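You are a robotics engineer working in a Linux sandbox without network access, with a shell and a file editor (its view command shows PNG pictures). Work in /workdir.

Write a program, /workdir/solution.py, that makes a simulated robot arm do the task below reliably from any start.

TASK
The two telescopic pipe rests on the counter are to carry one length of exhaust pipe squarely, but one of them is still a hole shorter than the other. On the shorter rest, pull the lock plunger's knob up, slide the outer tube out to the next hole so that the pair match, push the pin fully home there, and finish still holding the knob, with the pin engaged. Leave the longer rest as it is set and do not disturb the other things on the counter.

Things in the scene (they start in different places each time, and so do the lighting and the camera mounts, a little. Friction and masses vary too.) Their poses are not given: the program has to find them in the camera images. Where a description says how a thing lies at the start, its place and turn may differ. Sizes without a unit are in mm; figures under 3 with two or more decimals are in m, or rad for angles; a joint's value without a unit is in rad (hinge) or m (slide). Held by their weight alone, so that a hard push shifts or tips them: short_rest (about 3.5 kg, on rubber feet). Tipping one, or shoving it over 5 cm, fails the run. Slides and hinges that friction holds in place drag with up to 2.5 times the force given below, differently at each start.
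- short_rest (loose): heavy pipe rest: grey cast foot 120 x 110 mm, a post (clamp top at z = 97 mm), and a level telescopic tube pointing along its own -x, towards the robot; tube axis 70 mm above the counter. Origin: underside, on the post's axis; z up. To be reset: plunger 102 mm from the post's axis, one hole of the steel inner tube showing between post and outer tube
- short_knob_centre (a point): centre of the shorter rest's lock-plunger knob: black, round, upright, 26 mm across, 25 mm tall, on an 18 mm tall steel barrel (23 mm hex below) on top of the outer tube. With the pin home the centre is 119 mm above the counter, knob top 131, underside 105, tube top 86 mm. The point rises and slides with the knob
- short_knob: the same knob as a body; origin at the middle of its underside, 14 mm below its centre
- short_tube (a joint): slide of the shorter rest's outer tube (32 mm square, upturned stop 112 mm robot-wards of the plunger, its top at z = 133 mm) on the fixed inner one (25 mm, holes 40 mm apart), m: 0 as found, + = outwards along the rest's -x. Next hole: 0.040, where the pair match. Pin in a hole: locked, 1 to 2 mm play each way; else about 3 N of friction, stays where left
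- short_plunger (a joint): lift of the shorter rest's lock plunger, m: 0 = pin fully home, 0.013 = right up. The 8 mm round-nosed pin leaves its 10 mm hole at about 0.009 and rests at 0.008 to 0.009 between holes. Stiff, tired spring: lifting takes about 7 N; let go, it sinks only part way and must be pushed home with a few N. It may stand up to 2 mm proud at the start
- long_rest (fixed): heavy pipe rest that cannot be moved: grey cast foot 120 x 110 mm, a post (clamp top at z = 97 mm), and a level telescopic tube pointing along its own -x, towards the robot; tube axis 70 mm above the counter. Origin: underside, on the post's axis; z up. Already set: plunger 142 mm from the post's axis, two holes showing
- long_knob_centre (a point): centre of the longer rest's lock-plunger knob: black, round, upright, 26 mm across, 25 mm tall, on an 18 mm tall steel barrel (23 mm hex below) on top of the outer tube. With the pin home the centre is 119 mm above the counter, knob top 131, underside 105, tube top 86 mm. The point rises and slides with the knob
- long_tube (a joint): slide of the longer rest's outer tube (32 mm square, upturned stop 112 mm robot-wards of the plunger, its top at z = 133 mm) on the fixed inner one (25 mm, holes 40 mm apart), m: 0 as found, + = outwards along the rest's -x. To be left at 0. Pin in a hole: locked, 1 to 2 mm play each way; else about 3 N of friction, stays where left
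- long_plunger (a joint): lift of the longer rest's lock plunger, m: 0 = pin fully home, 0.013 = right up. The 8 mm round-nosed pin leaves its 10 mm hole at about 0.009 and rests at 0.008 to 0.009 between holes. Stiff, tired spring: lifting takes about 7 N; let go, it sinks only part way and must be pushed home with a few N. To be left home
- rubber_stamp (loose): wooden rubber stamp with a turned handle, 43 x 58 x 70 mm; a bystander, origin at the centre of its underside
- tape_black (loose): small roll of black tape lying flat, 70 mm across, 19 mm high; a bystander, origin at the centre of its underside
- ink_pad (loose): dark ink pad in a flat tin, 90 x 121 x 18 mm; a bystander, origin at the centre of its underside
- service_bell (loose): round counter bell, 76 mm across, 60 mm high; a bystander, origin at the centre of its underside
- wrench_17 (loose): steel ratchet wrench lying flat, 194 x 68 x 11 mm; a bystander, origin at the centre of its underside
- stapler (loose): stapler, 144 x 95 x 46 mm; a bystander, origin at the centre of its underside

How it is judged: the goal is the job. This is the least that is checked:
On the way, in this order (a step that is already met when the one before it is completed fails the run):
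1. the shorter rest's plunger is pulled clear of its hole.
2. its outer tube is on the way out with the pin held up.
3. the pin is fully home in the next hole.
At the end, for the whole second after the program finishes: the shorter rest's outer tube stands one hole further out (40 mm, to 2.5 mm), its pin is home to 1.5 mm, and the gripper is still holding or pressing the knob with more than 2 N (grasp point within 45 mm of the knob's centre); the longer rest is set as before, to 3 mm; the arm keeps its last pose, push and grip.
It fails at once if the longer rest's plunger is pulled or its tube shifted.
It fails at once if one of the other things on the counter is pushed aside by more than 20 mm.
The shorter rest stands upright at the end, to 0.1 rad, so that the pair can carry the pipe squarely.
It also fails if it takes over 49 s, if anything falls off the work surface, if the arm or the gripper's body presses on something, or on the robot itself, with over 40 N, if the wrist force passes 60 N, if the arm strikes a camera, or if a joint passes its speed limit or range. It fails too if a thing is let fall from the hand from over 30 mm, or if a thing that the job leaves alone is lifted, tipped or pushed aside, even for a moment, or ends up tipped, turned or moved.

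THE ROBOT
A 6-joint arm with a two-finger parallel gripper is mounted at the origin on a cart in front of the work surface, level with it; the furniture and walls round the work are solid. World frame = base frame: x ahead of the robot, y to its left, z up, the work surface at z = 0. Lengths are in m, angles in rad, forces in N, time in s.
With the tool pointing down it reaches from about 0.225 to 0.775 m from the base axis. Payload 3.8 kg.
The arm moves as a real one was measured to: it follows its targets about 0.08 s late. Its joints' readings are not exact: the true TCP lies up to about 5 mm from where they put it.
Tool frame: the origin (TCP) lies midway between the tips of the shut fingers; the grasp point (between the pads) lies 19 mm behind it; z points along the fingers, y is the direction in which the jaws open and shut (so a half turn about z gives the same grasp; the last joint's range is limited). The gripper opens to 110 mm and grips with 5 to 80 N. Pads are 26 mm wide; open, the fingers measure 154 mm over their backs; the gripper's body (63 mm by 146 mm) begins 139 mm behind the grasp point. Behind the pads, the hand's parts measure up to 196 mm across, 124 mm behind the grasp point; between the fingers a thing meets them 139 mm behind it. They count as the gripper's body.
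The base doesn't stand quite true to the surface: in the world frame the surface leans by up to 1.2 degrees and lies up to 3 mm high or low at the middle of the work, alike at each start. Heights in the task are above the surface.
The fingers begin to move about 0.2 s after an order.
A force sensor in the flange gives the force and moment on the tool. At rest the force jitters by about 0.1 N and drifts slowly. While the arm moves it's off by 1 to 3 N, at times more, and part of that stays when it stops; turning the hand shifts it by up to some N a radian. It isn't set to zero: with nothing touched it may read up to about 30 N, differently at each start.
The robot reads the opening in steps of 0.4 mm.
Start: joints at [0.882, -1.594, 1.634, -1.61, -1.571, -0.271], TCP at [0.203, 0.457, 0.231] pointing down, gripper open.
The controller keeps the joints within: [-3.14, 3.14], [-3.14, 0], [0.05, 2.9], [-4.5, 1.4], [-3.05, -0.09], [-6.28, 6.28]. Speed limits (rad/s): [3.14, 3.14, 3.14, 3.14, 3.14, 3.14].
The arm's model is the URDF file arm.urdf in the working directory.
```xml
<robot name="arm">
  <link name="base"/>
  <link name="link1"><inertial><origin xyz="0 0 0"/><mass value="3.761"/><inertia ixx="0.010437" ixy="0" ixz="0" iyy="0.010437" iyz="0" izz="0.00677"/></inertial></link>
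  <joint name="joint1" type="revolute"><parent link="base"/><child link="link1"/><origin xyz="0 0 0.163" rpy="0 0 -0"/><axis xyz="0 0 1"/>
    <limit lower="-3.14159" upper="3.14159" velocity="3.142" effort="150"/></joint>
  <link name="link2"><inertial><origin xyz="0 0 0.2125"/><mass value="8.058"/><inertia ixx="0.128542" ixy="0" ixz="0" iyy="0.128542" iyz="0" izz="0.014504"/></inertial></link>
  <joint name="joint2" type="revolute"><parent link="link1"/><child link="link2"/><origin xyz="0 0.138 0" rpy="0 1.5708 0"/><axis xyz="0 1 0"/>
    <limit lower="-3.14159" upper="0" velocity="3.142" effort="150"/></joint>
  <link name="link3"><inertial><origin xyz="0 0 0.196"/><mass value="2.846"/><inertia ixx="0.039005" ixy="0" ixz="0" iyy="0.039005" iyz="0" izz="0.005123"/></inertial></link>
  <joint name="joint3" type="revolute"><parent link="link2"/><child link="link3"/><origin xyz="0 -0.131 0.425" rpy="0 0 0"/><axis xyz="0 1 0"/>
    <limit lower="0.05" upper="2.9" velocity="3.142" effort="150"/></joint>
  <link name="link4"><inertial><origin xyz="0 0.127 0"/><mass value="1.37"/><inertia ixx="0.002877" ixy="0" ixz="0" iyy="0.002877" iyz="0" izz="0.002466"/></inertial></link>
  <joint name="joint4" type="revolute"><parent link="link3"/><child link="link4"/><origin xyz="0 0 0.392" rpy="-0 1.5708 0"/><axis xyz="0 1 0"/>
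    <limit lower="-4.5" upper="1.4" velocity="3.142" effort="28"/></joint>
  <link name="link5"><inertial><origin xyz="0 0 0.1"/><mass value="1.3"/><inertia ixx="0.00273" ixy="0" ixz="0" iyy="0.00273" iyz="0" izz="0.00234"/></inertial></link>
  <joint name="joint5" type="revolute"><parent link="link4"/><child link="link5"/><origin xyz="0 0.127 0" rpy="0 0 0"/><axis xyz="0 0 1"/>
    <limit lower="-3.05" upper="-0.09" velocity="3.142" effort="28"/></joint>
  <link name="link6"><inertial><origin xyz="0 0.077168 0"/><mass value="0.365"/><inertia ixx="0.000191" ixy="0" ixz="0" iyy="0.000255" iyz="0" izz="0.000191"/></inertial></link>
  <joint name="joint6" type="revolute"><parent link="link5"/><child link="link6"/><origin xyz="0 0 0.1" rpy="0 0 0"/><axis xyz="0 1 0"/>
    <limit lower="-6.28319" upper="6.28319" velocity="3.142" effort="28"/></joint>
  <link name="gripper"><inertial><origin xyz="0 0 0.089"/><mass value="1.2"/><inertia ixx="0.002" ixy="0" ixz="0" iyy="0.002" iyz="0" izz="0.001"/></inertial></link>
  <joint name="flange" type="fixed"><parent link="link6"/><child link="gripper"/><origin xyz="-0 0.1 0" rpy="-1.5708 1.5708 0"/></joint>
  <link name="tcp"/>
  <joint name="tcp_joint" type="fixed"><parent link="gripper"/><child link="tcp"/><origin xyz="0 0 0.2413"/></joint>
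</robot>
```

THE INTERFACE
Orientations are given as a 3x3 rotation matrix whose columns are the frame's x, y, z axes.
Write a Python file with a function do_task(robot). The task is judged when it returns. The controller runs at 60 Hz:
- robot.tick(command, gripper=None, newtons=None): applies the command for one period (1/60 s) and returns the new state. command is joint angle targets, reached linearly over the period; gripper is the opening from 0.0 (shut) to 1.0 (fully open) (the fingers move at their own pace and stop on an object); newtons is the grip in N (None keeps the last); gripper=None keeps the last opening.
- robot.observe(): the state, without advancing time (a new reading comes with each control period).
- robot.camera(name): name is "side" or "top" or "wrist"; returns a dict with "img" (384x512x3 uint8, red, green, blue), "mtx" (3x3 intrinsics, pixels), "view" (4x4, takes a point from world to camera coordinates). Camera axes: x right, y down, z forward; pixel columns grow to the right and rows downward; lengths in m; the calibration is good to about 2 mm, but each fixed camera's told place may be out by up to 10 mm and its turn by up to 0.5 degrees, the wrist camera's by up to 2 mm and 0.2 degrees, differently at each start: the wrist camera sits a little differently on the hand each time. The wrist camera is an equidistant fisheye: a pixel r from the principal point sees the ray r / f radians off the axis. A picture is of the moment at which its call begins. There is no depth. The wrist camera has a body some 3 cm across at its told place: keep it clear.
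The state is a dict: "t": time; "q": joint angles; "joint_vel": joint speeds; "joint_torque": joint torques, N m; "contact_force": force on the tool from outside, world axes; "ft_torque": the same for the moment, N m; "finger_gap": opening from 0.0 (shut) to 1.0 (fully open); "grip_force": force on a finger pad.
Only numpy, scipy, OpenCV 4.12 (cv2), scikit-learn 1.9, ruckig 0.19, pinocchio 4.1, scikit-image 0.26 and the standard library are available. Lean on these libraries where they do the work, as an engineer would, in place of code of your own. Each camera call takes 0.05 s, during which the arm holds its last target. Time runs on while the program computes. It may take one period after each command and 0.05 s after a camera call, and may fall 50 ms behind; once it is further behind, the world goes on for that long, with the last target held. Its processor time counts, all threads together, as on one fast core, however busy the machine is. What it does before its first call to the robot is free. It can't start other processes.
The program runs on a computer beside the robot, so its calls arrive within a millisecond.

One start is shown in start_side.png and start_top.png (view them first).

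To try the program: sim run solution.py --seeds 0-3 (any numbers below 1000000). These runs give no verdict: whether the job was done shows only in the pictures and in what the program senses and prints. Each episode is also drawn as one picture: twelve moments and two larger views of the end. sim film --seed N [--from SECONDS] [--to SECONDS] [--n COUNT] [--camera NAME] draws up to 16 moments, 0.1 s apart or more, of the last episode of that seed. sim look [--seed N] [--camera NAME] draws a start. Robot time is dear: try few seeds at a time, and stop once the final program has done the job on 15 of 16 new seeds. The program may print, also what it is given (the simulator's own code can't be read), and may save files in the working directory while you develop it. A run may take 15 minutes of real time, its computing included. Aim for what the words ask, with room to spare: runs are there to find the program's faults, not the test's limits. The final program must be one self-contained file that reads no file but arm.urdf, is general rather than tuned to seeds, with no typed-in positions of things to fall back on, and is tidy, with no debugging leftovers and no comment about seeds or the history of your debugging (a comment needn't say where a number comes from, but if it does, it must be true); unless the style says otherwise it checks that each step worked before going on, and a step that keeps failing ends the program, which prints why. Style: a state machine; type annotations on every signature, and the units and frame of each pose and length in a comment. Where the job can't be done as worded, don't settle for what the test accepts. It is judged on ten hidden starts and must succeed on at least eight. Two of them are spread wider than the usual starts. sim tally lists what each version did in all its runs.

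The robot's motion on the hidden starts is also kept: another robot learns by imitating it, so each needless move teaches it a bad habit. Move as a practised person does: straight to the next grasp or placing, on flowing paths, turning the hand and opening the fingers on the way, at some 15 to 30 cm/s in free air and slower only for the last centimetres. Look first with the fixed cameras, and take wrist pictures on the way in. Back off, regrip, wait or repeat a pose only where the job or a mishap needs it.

View /workdir/start_side.png

View /workdir/start_top.png

```bash
cd /workdir; ls -la; sim --help; nproc; python -V
```

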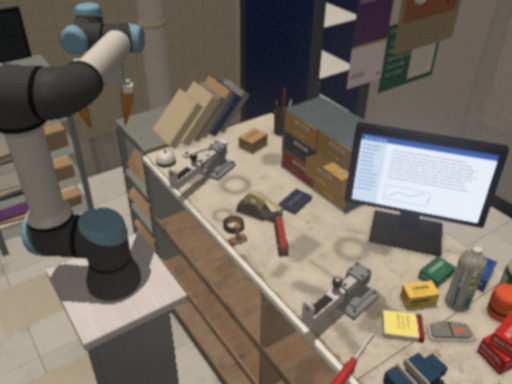

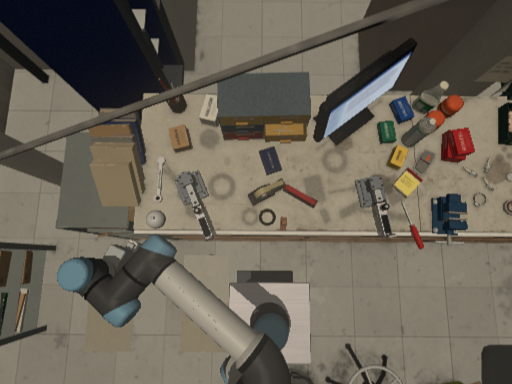

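```text
total 544
drwxr-xr-x  3 agent agent   4096 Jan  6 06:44 .
drwxr-xr-x 23 root  root    4096 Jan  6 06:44 ..
-rw-r--r--  1 agent agent   2853 Jan  1  1970 arm.urdf
drwxr-xr-x  2 agent agent   4096 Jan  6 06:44 pics
-rw-r--r--  1 agent agent 288617 Jan  1  1970 start_side.png
-rw-r--r--  1 agent agent 247658 Jan  1  1970 start_top.png
usage: sim [-h] {run,look,film,tally} ...

positional arguments:
  {run,look,film,tally}

options:
  -h, --help            show this help message and exit
4
Python 3.13.15
```

```bash
cd /workdir; for c in run look film tally; do sim $c --help; done; ls pics; cat arm.urdf | head -5; for s in 0 1 2 3 4 5; do sim look --seed $s --camera top; done; python -c "import matplotlib" ; pip list 2>/dev/null
```

```text
usage: sim run [-h] [--seeds SEEDS] [--film] program

positional arguments:
  program

options:
  -h, --help     show this help message and exit
  --seeds SEEDS
  --film
usage: sim look [-h] [--seed SEED] [--camera CAMERA]

options:
  -h, --help       show this help message and exit
  --seed SEED
  --camera CAMERA
usage: sim film [-h] [--seed SEED] [--from START] [--to STOP] [--n N]
                [--camera CAMERA]

options:
  -h, --help       show this help message and exit
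  --seed SEED
  --from START
  --to STOP
  --n N
  --camera CAMERA
usage: sim tally [-h] [program]

positional arguments:
  program

options:
  -h, --help  show this help message and exit
<robot name="arm">
  <link name="base"/>
  <link name="link1"><inertial><origin xyz="0 0 0"/><mass value="3.761"/><inertia ixx="0.010437" ixy="0" ixz="0" iyy="0.010437" iyz="0" izz="0.00677"/></inertial></link>
  <joint name="joint1" type="revolute"><parent link="base"/><child link="link1"/><origin xyz="0 0 0.163" rpy="0 0 -0"/><axis xyz="0 0 1"/>
    <limit lower="-3.14159" upper="3.14159" velocity="3.142" effort="150"/></joint>
picture: /workdir/pics/look_1.png
picture: /workdir/pics/look_2.png
picture: /workdir/pics/look_3.png
picture: /workdir/pics/look_4.png
picture: /workdir/pics/look_5.png
picture: /workdir/pics/look_6.png
Traceback (most recent call last):
  File "<string>", line 1, in <module>
    import matplotlib
ModuleNotFoundError: No module named 'matplotlib'
```

```bash
cd /workdir; python -c "
import cv2,numpy as np
ims=[cv2.imread(f'pics/look_{i}.png') for i in range(1,7)]
print(ims[0].shape)
cv2.imwrite('m.png',np.vstack([np.hstack(ims[:3]),np.hstack(ims[3:])]))"
mkdir -p data; cat > grab.py <<'E'
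import numpy as np, pickle, time, os, glob
def do_task(robot):
    d={n:robot.camera(n) for n in ("top","side","wrist")}
    d['s']=robot.observe()
    k=len(glob.glob('data/start_*.pkl'))
    pickle.dump(d,open(f'data/start_{time.time_ns()}.pkl','wb'))
    np.set_printoptions(precision=4,suppress=True)
    print(d['s'])
    for n in ("top","side","wrist"): print(n,d[n]['mtx'],np.linalg.inv(d[n]['view']))
E
sim run grab.py --seeds 0
```

View /workdir/m.png

```text
(384, 512, 3)
seed 0: ran (1.45 s)
  peaks (forces smoothed over 0.04 s; joint_speed as a share of its limit): {'wrist_N': 0.03, 'joint_speed': 0.0}
  printed:
    {'t': 0.15, 'q': array([ 0.8817, -1.5943,  1.6338, -1.6103, -1.5708, -0.2713]), 'joint_vel': array([ 0.0002,  0.0004, -0.0007, -0.0002,  0.0001, -0.0004]), 'joint_torque': array([ -0.2495, -23.0319, -24.5768,  -2.8408,  -0.0157,   0.0104]), 'contact_force': array([  4.5518,   8.7734, -14.6689]), 'ft_torque': array([ 0.3828, -0.0487,  0.1071]), 'grip_force': 0.0, 'finger_gap': 0.9987873303167422}
    top [[342.0961   0.     258.5068]
     [  0.     342.0961 192.9821]
     [  0.       0.       1.    ]] [[-0.0002 -0.9833  0.1818  0.2663]
     [-0.9999 -0.0017 -0.0105  0.0626]
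     [ 0.0106 -0.1818 -0.9833  1.3921]
     [ 0.      0.      0.      1.    ]]
    side [[521.1643   0.     250.3864]
     [  0.     521.1643 190.043 ]
     [  0.       0.       1.    ]] [[ 0.8032 -0.3812  0.4577 -0.2854]
     [-0.5951 -0.4809  0.6438 -1.0547]
     [-0.0253 -0.7895 -0.6132  1.1229]
     [ 0.      0.      0.      1.    ]]
    wrist [[297.3186   0.     253.7157]
     [  0.     297.3186 194.6657]
     [  0.       0.       1.    ]] [[ 0.9141 -0.3934 -0.098   0.255 ]
     [-0.4054 -0.8867 -0.2221  0.5226]
     [ 0.0005  0.2428 -0.9701  0.4518]
     [ 0.      0.      0.      1.    ]]
1 run
```

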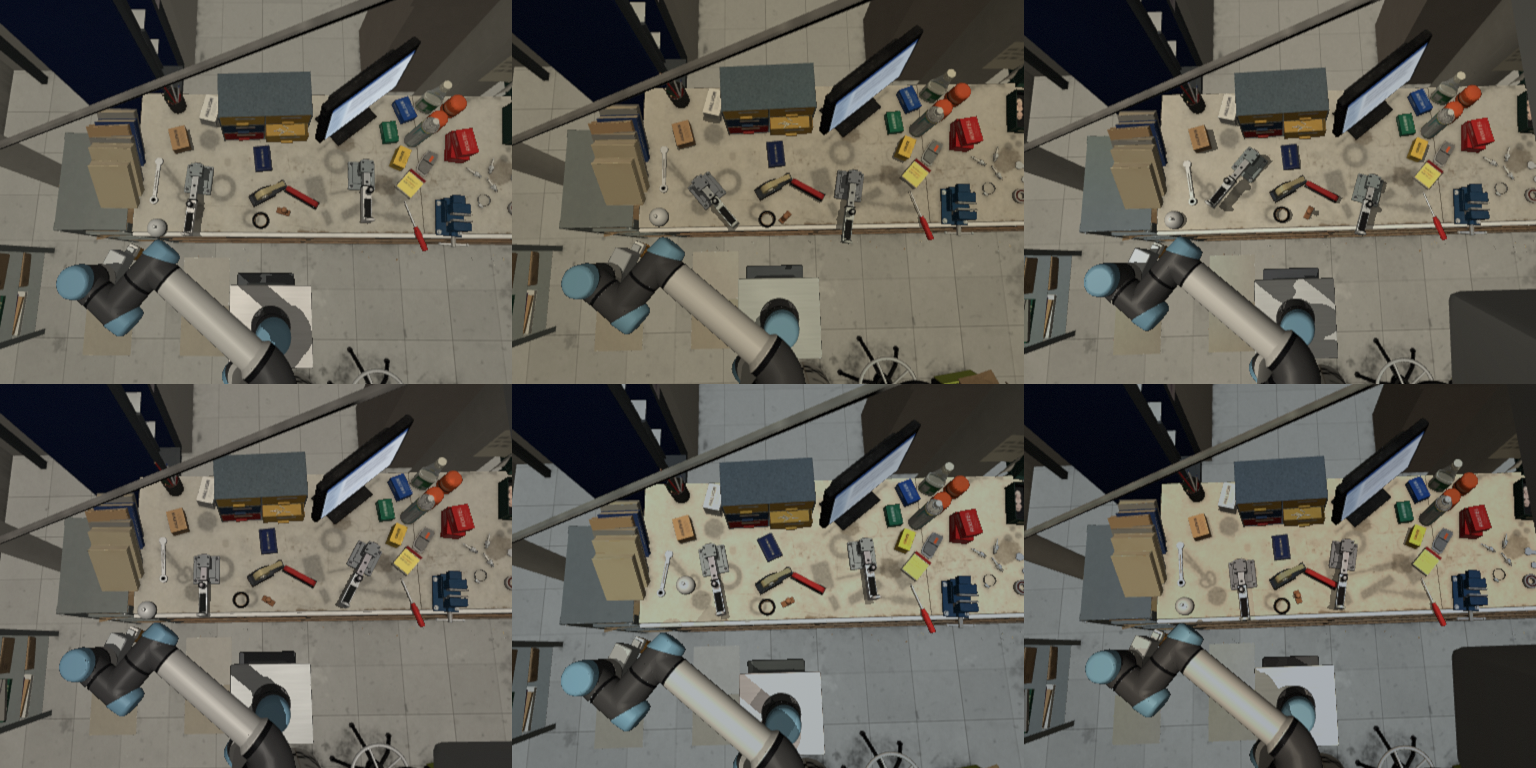

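```bash
cd /workdir; sed -i '/print/d' grab.py; sim run grab.py --seeds 1-11 | grep -c ran; ls data; cat > u.py <<'E'
import cv2,numpy as np,pickle,glob
def load(p='start'): return [pickle.load(open(f,'rb')) for f in sorted(glob.glob(f'data/{p}_*.pkl'))]
def save(n,im): cv2.imwrite(n,im[...,::-1])
def ortho(c,z,xr=(0.2,0.75),yr=(-0.65,0.65),res=0.001):
    X,Y=np.meshgrid(np.arange(xr[1],xr[0],-res),np.arange(yr[1],yr[0],-res),indexing='ij')
    P=np.stack([X,Y,X*0+z,X*0+1],-1)@c['view'].T
    u=P[...,:3]@c['mtx'].T
    return cv2.remap(c['img'],(u[...,0]/u[...,2]).astype('f4'),(u[...,1]/u[...,2]).astype('f4'),cv2.INTER_CUBIC)
E
python -c "
from u import *
D=load()
save('m.png',np.vstack([ortho(d['top'],0.086,xr=(.25,.7)) for d in D[:3]]))
save('m2.png',np.vstack([np.hstack([cv2.resize(d['side']['img'][100:380,130:430],None,fx=2.5,fy=2.5,interpolation=cv2.INTER_CUBIC),cv2.resize(d['wrist']['img'],(933,700))]) for d in D[:2]]))
"
```

View /workdir/m.png

View /workdir/m2.png

```text
11
start_1799217944620382677.pkl
start_1799217971252409669.pkl
start_1799217971456512067.pkl
start_1799217971565759772.pkl
start_1799217973302255103.pkl
start_1799217983631925307.pkl
start_1799217987827534136.pkl
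start_1799217988595843812.pkl
start_1799217991895909657.pkl
start_1799217999709321832.pkl
start_1799218002147512103.pkl
start_1799218003263631153.pkl
```

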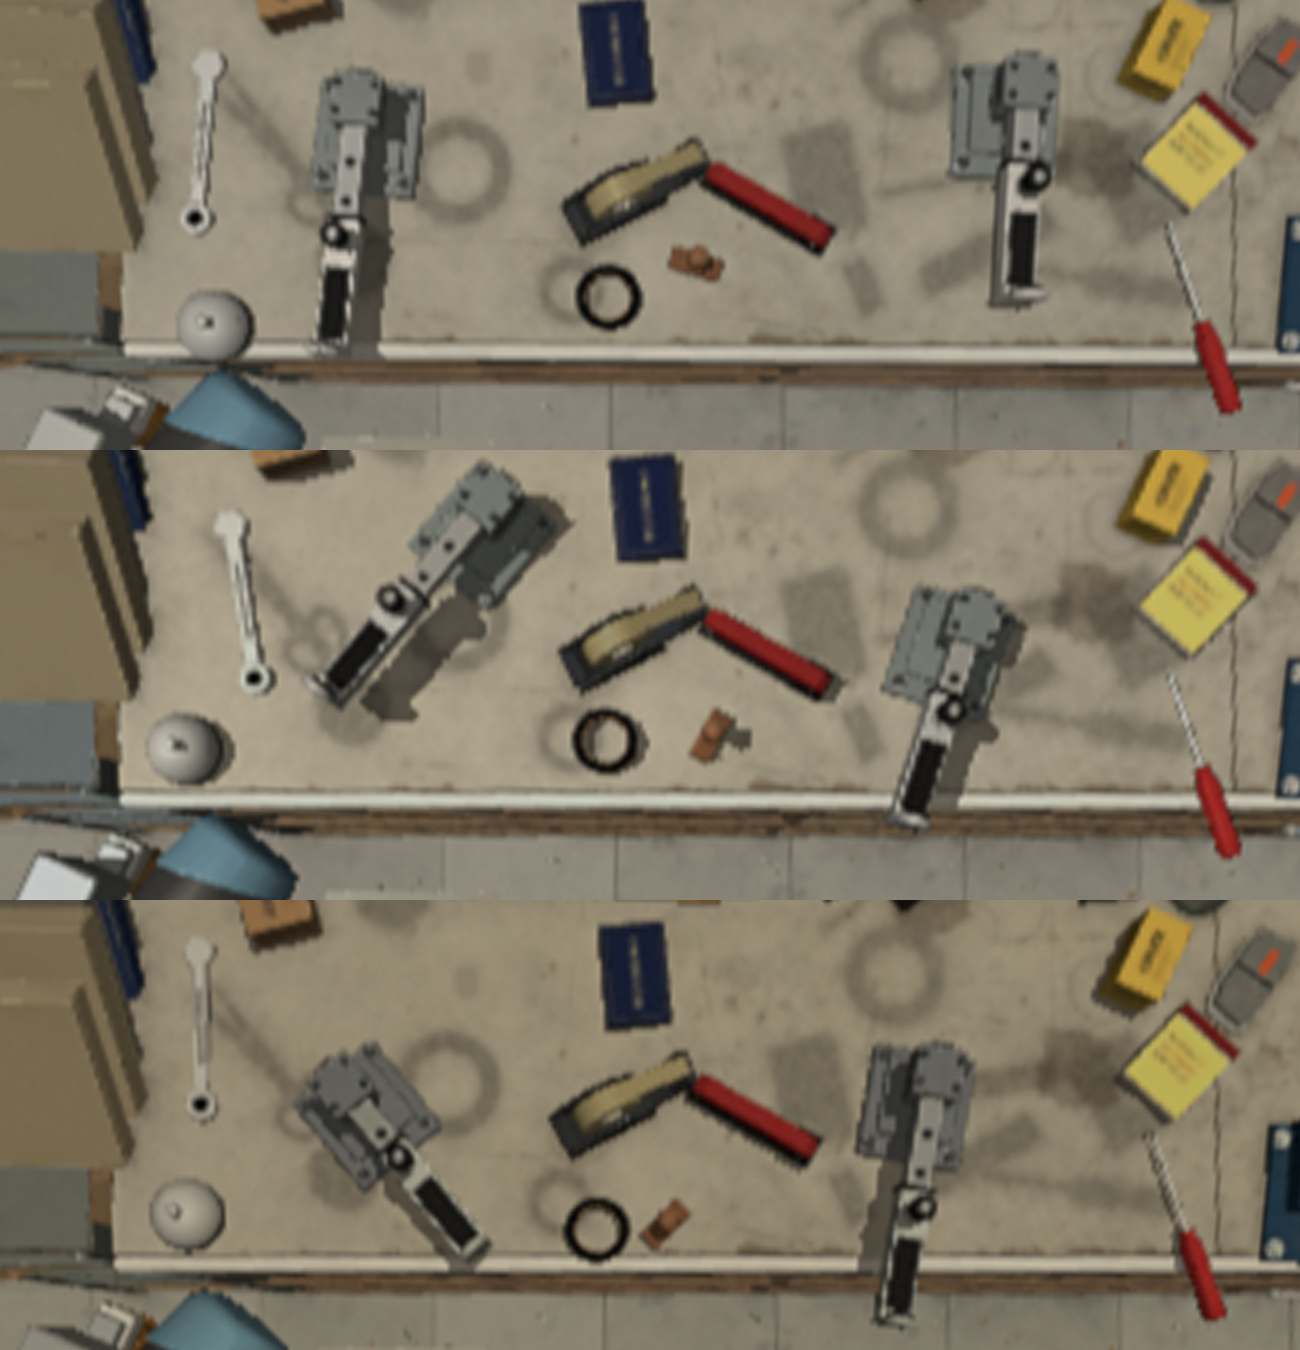

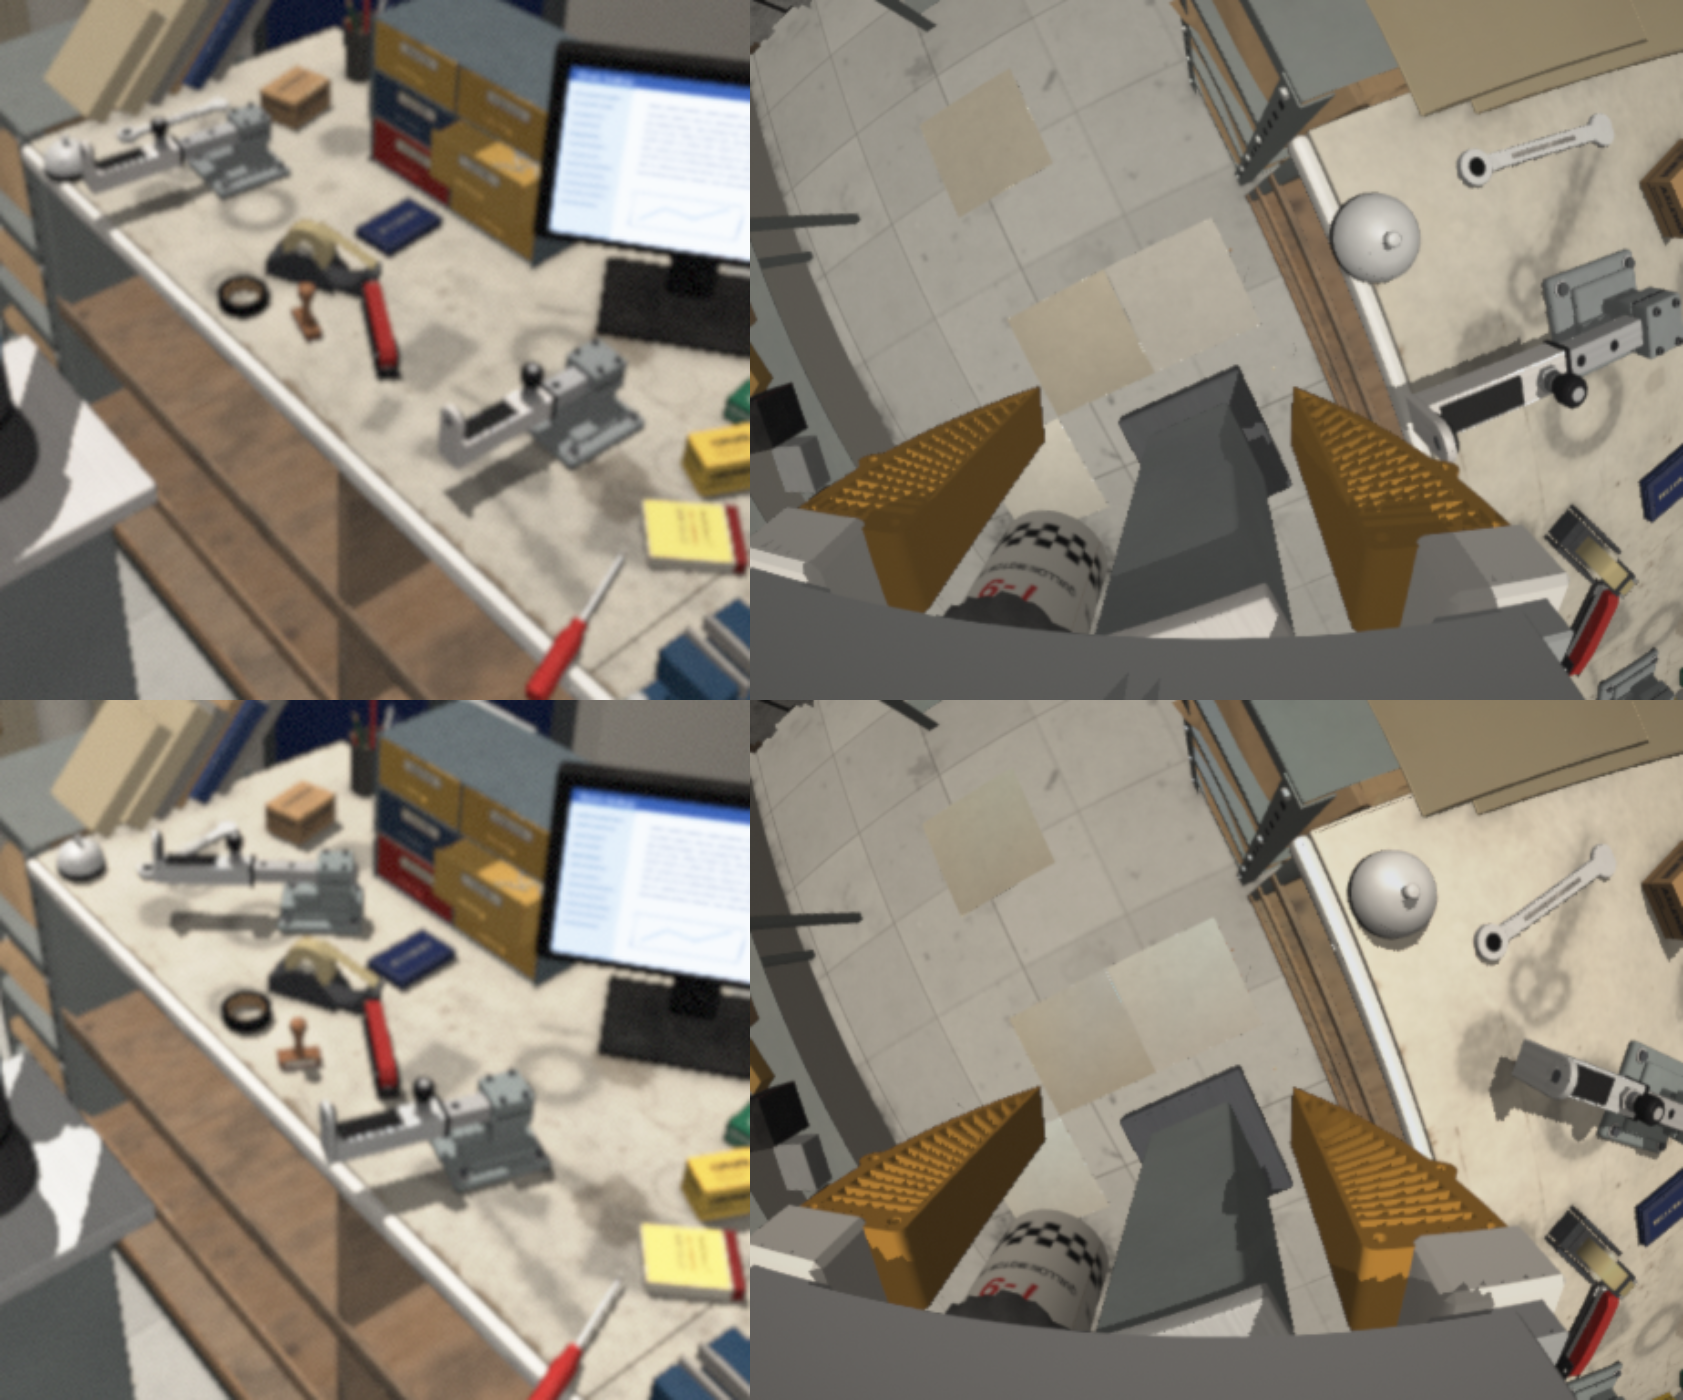

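```bash
cd /workdir; cat > kin.py <<'E'
import numpy as np, pinocchio as pin
M=pin.buildModelFromUrdf('arm.urdf'); Dt=M.createData(); F=M.getFrameId('tcp')
def fk(q):
    pin.framesForwardKinematics(M,Dt,np.asarray(q,float)); return Dt.oMf[F].homogeneous.copy()
def ik(T,q):
    q=np.array(q,float)
    for _ in range(30):
        C=fk(q); e=np.r_[T[:3,3]-C[:3,3],pin.log3(T[:3,:3]@C[:3,:3].T)]
        if np.abs(e).max()<1e-7: break
        q+=np.linalg.solve(pin.computeFrameJacobian(M,Dt,q,F,pin.LOCAL_WORLD_ALIGNED),e)
    return q
E
python -c "
from u import *; from kin import *
np.set_printoptions(precision=4,suppress=True)
for d in load()[:5]:
    T=fk(d['s']['q']); print(np.linalg.inv(d['wrist']['view']@T)[:3], d['wrist']['mtx'][[0,0,1],[0,2,2]])
print(T)
"
```

```text
[[-0.0004  0.9701  0.2428 -0.0811]
 [-1.     -0.0003 -0.0006 -0.021 ]
 [-0.0005 -0.2428  0.9701 -0.2207]] [297.3186 253.7157 194.6657]
[[-0.0004  0.9701  0.2428 -0.0811]
 [-1.     -0.0003 -0.0006 -0.021 ]
 [-0.0005 -0.2428  0.9701 -0.2207]] [297.3186 253.7157 194.6657]
[[-0.0004  0.9701  0.2428 -0.0811]
 [-1.     -0.0003 -0.0006 -0.021 ]
 [-0.0005 -0.2428  0.9701 -0.2207]] [297.3186 253.7157 194.6657]
[[-0.0004  0.9701  0.2428 -0.0811]
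 [-1.     -0.0003 -0.0006 -0.021 ]
 [-0.0005 -0.2428  0.9701 -0.2207]] [297.3186 253.7157 194.6657]
[[-0.0004  0.9701  0.2428 -0.0811]
 [-1.     -0.0003 -0.0006 -0.021 ]
 [-0.0005 -0.2428  0.9701 -0.2207]] [297.3186 253.7157 194.6657]
[[-0.4058 -0.914   0.      0.2029]
 [-0.914   0.4058  0.      0.457 ]
 [-0.     -0.     -1.      0.2311]
 [ 0.      0.      0.      1.    ]]
```

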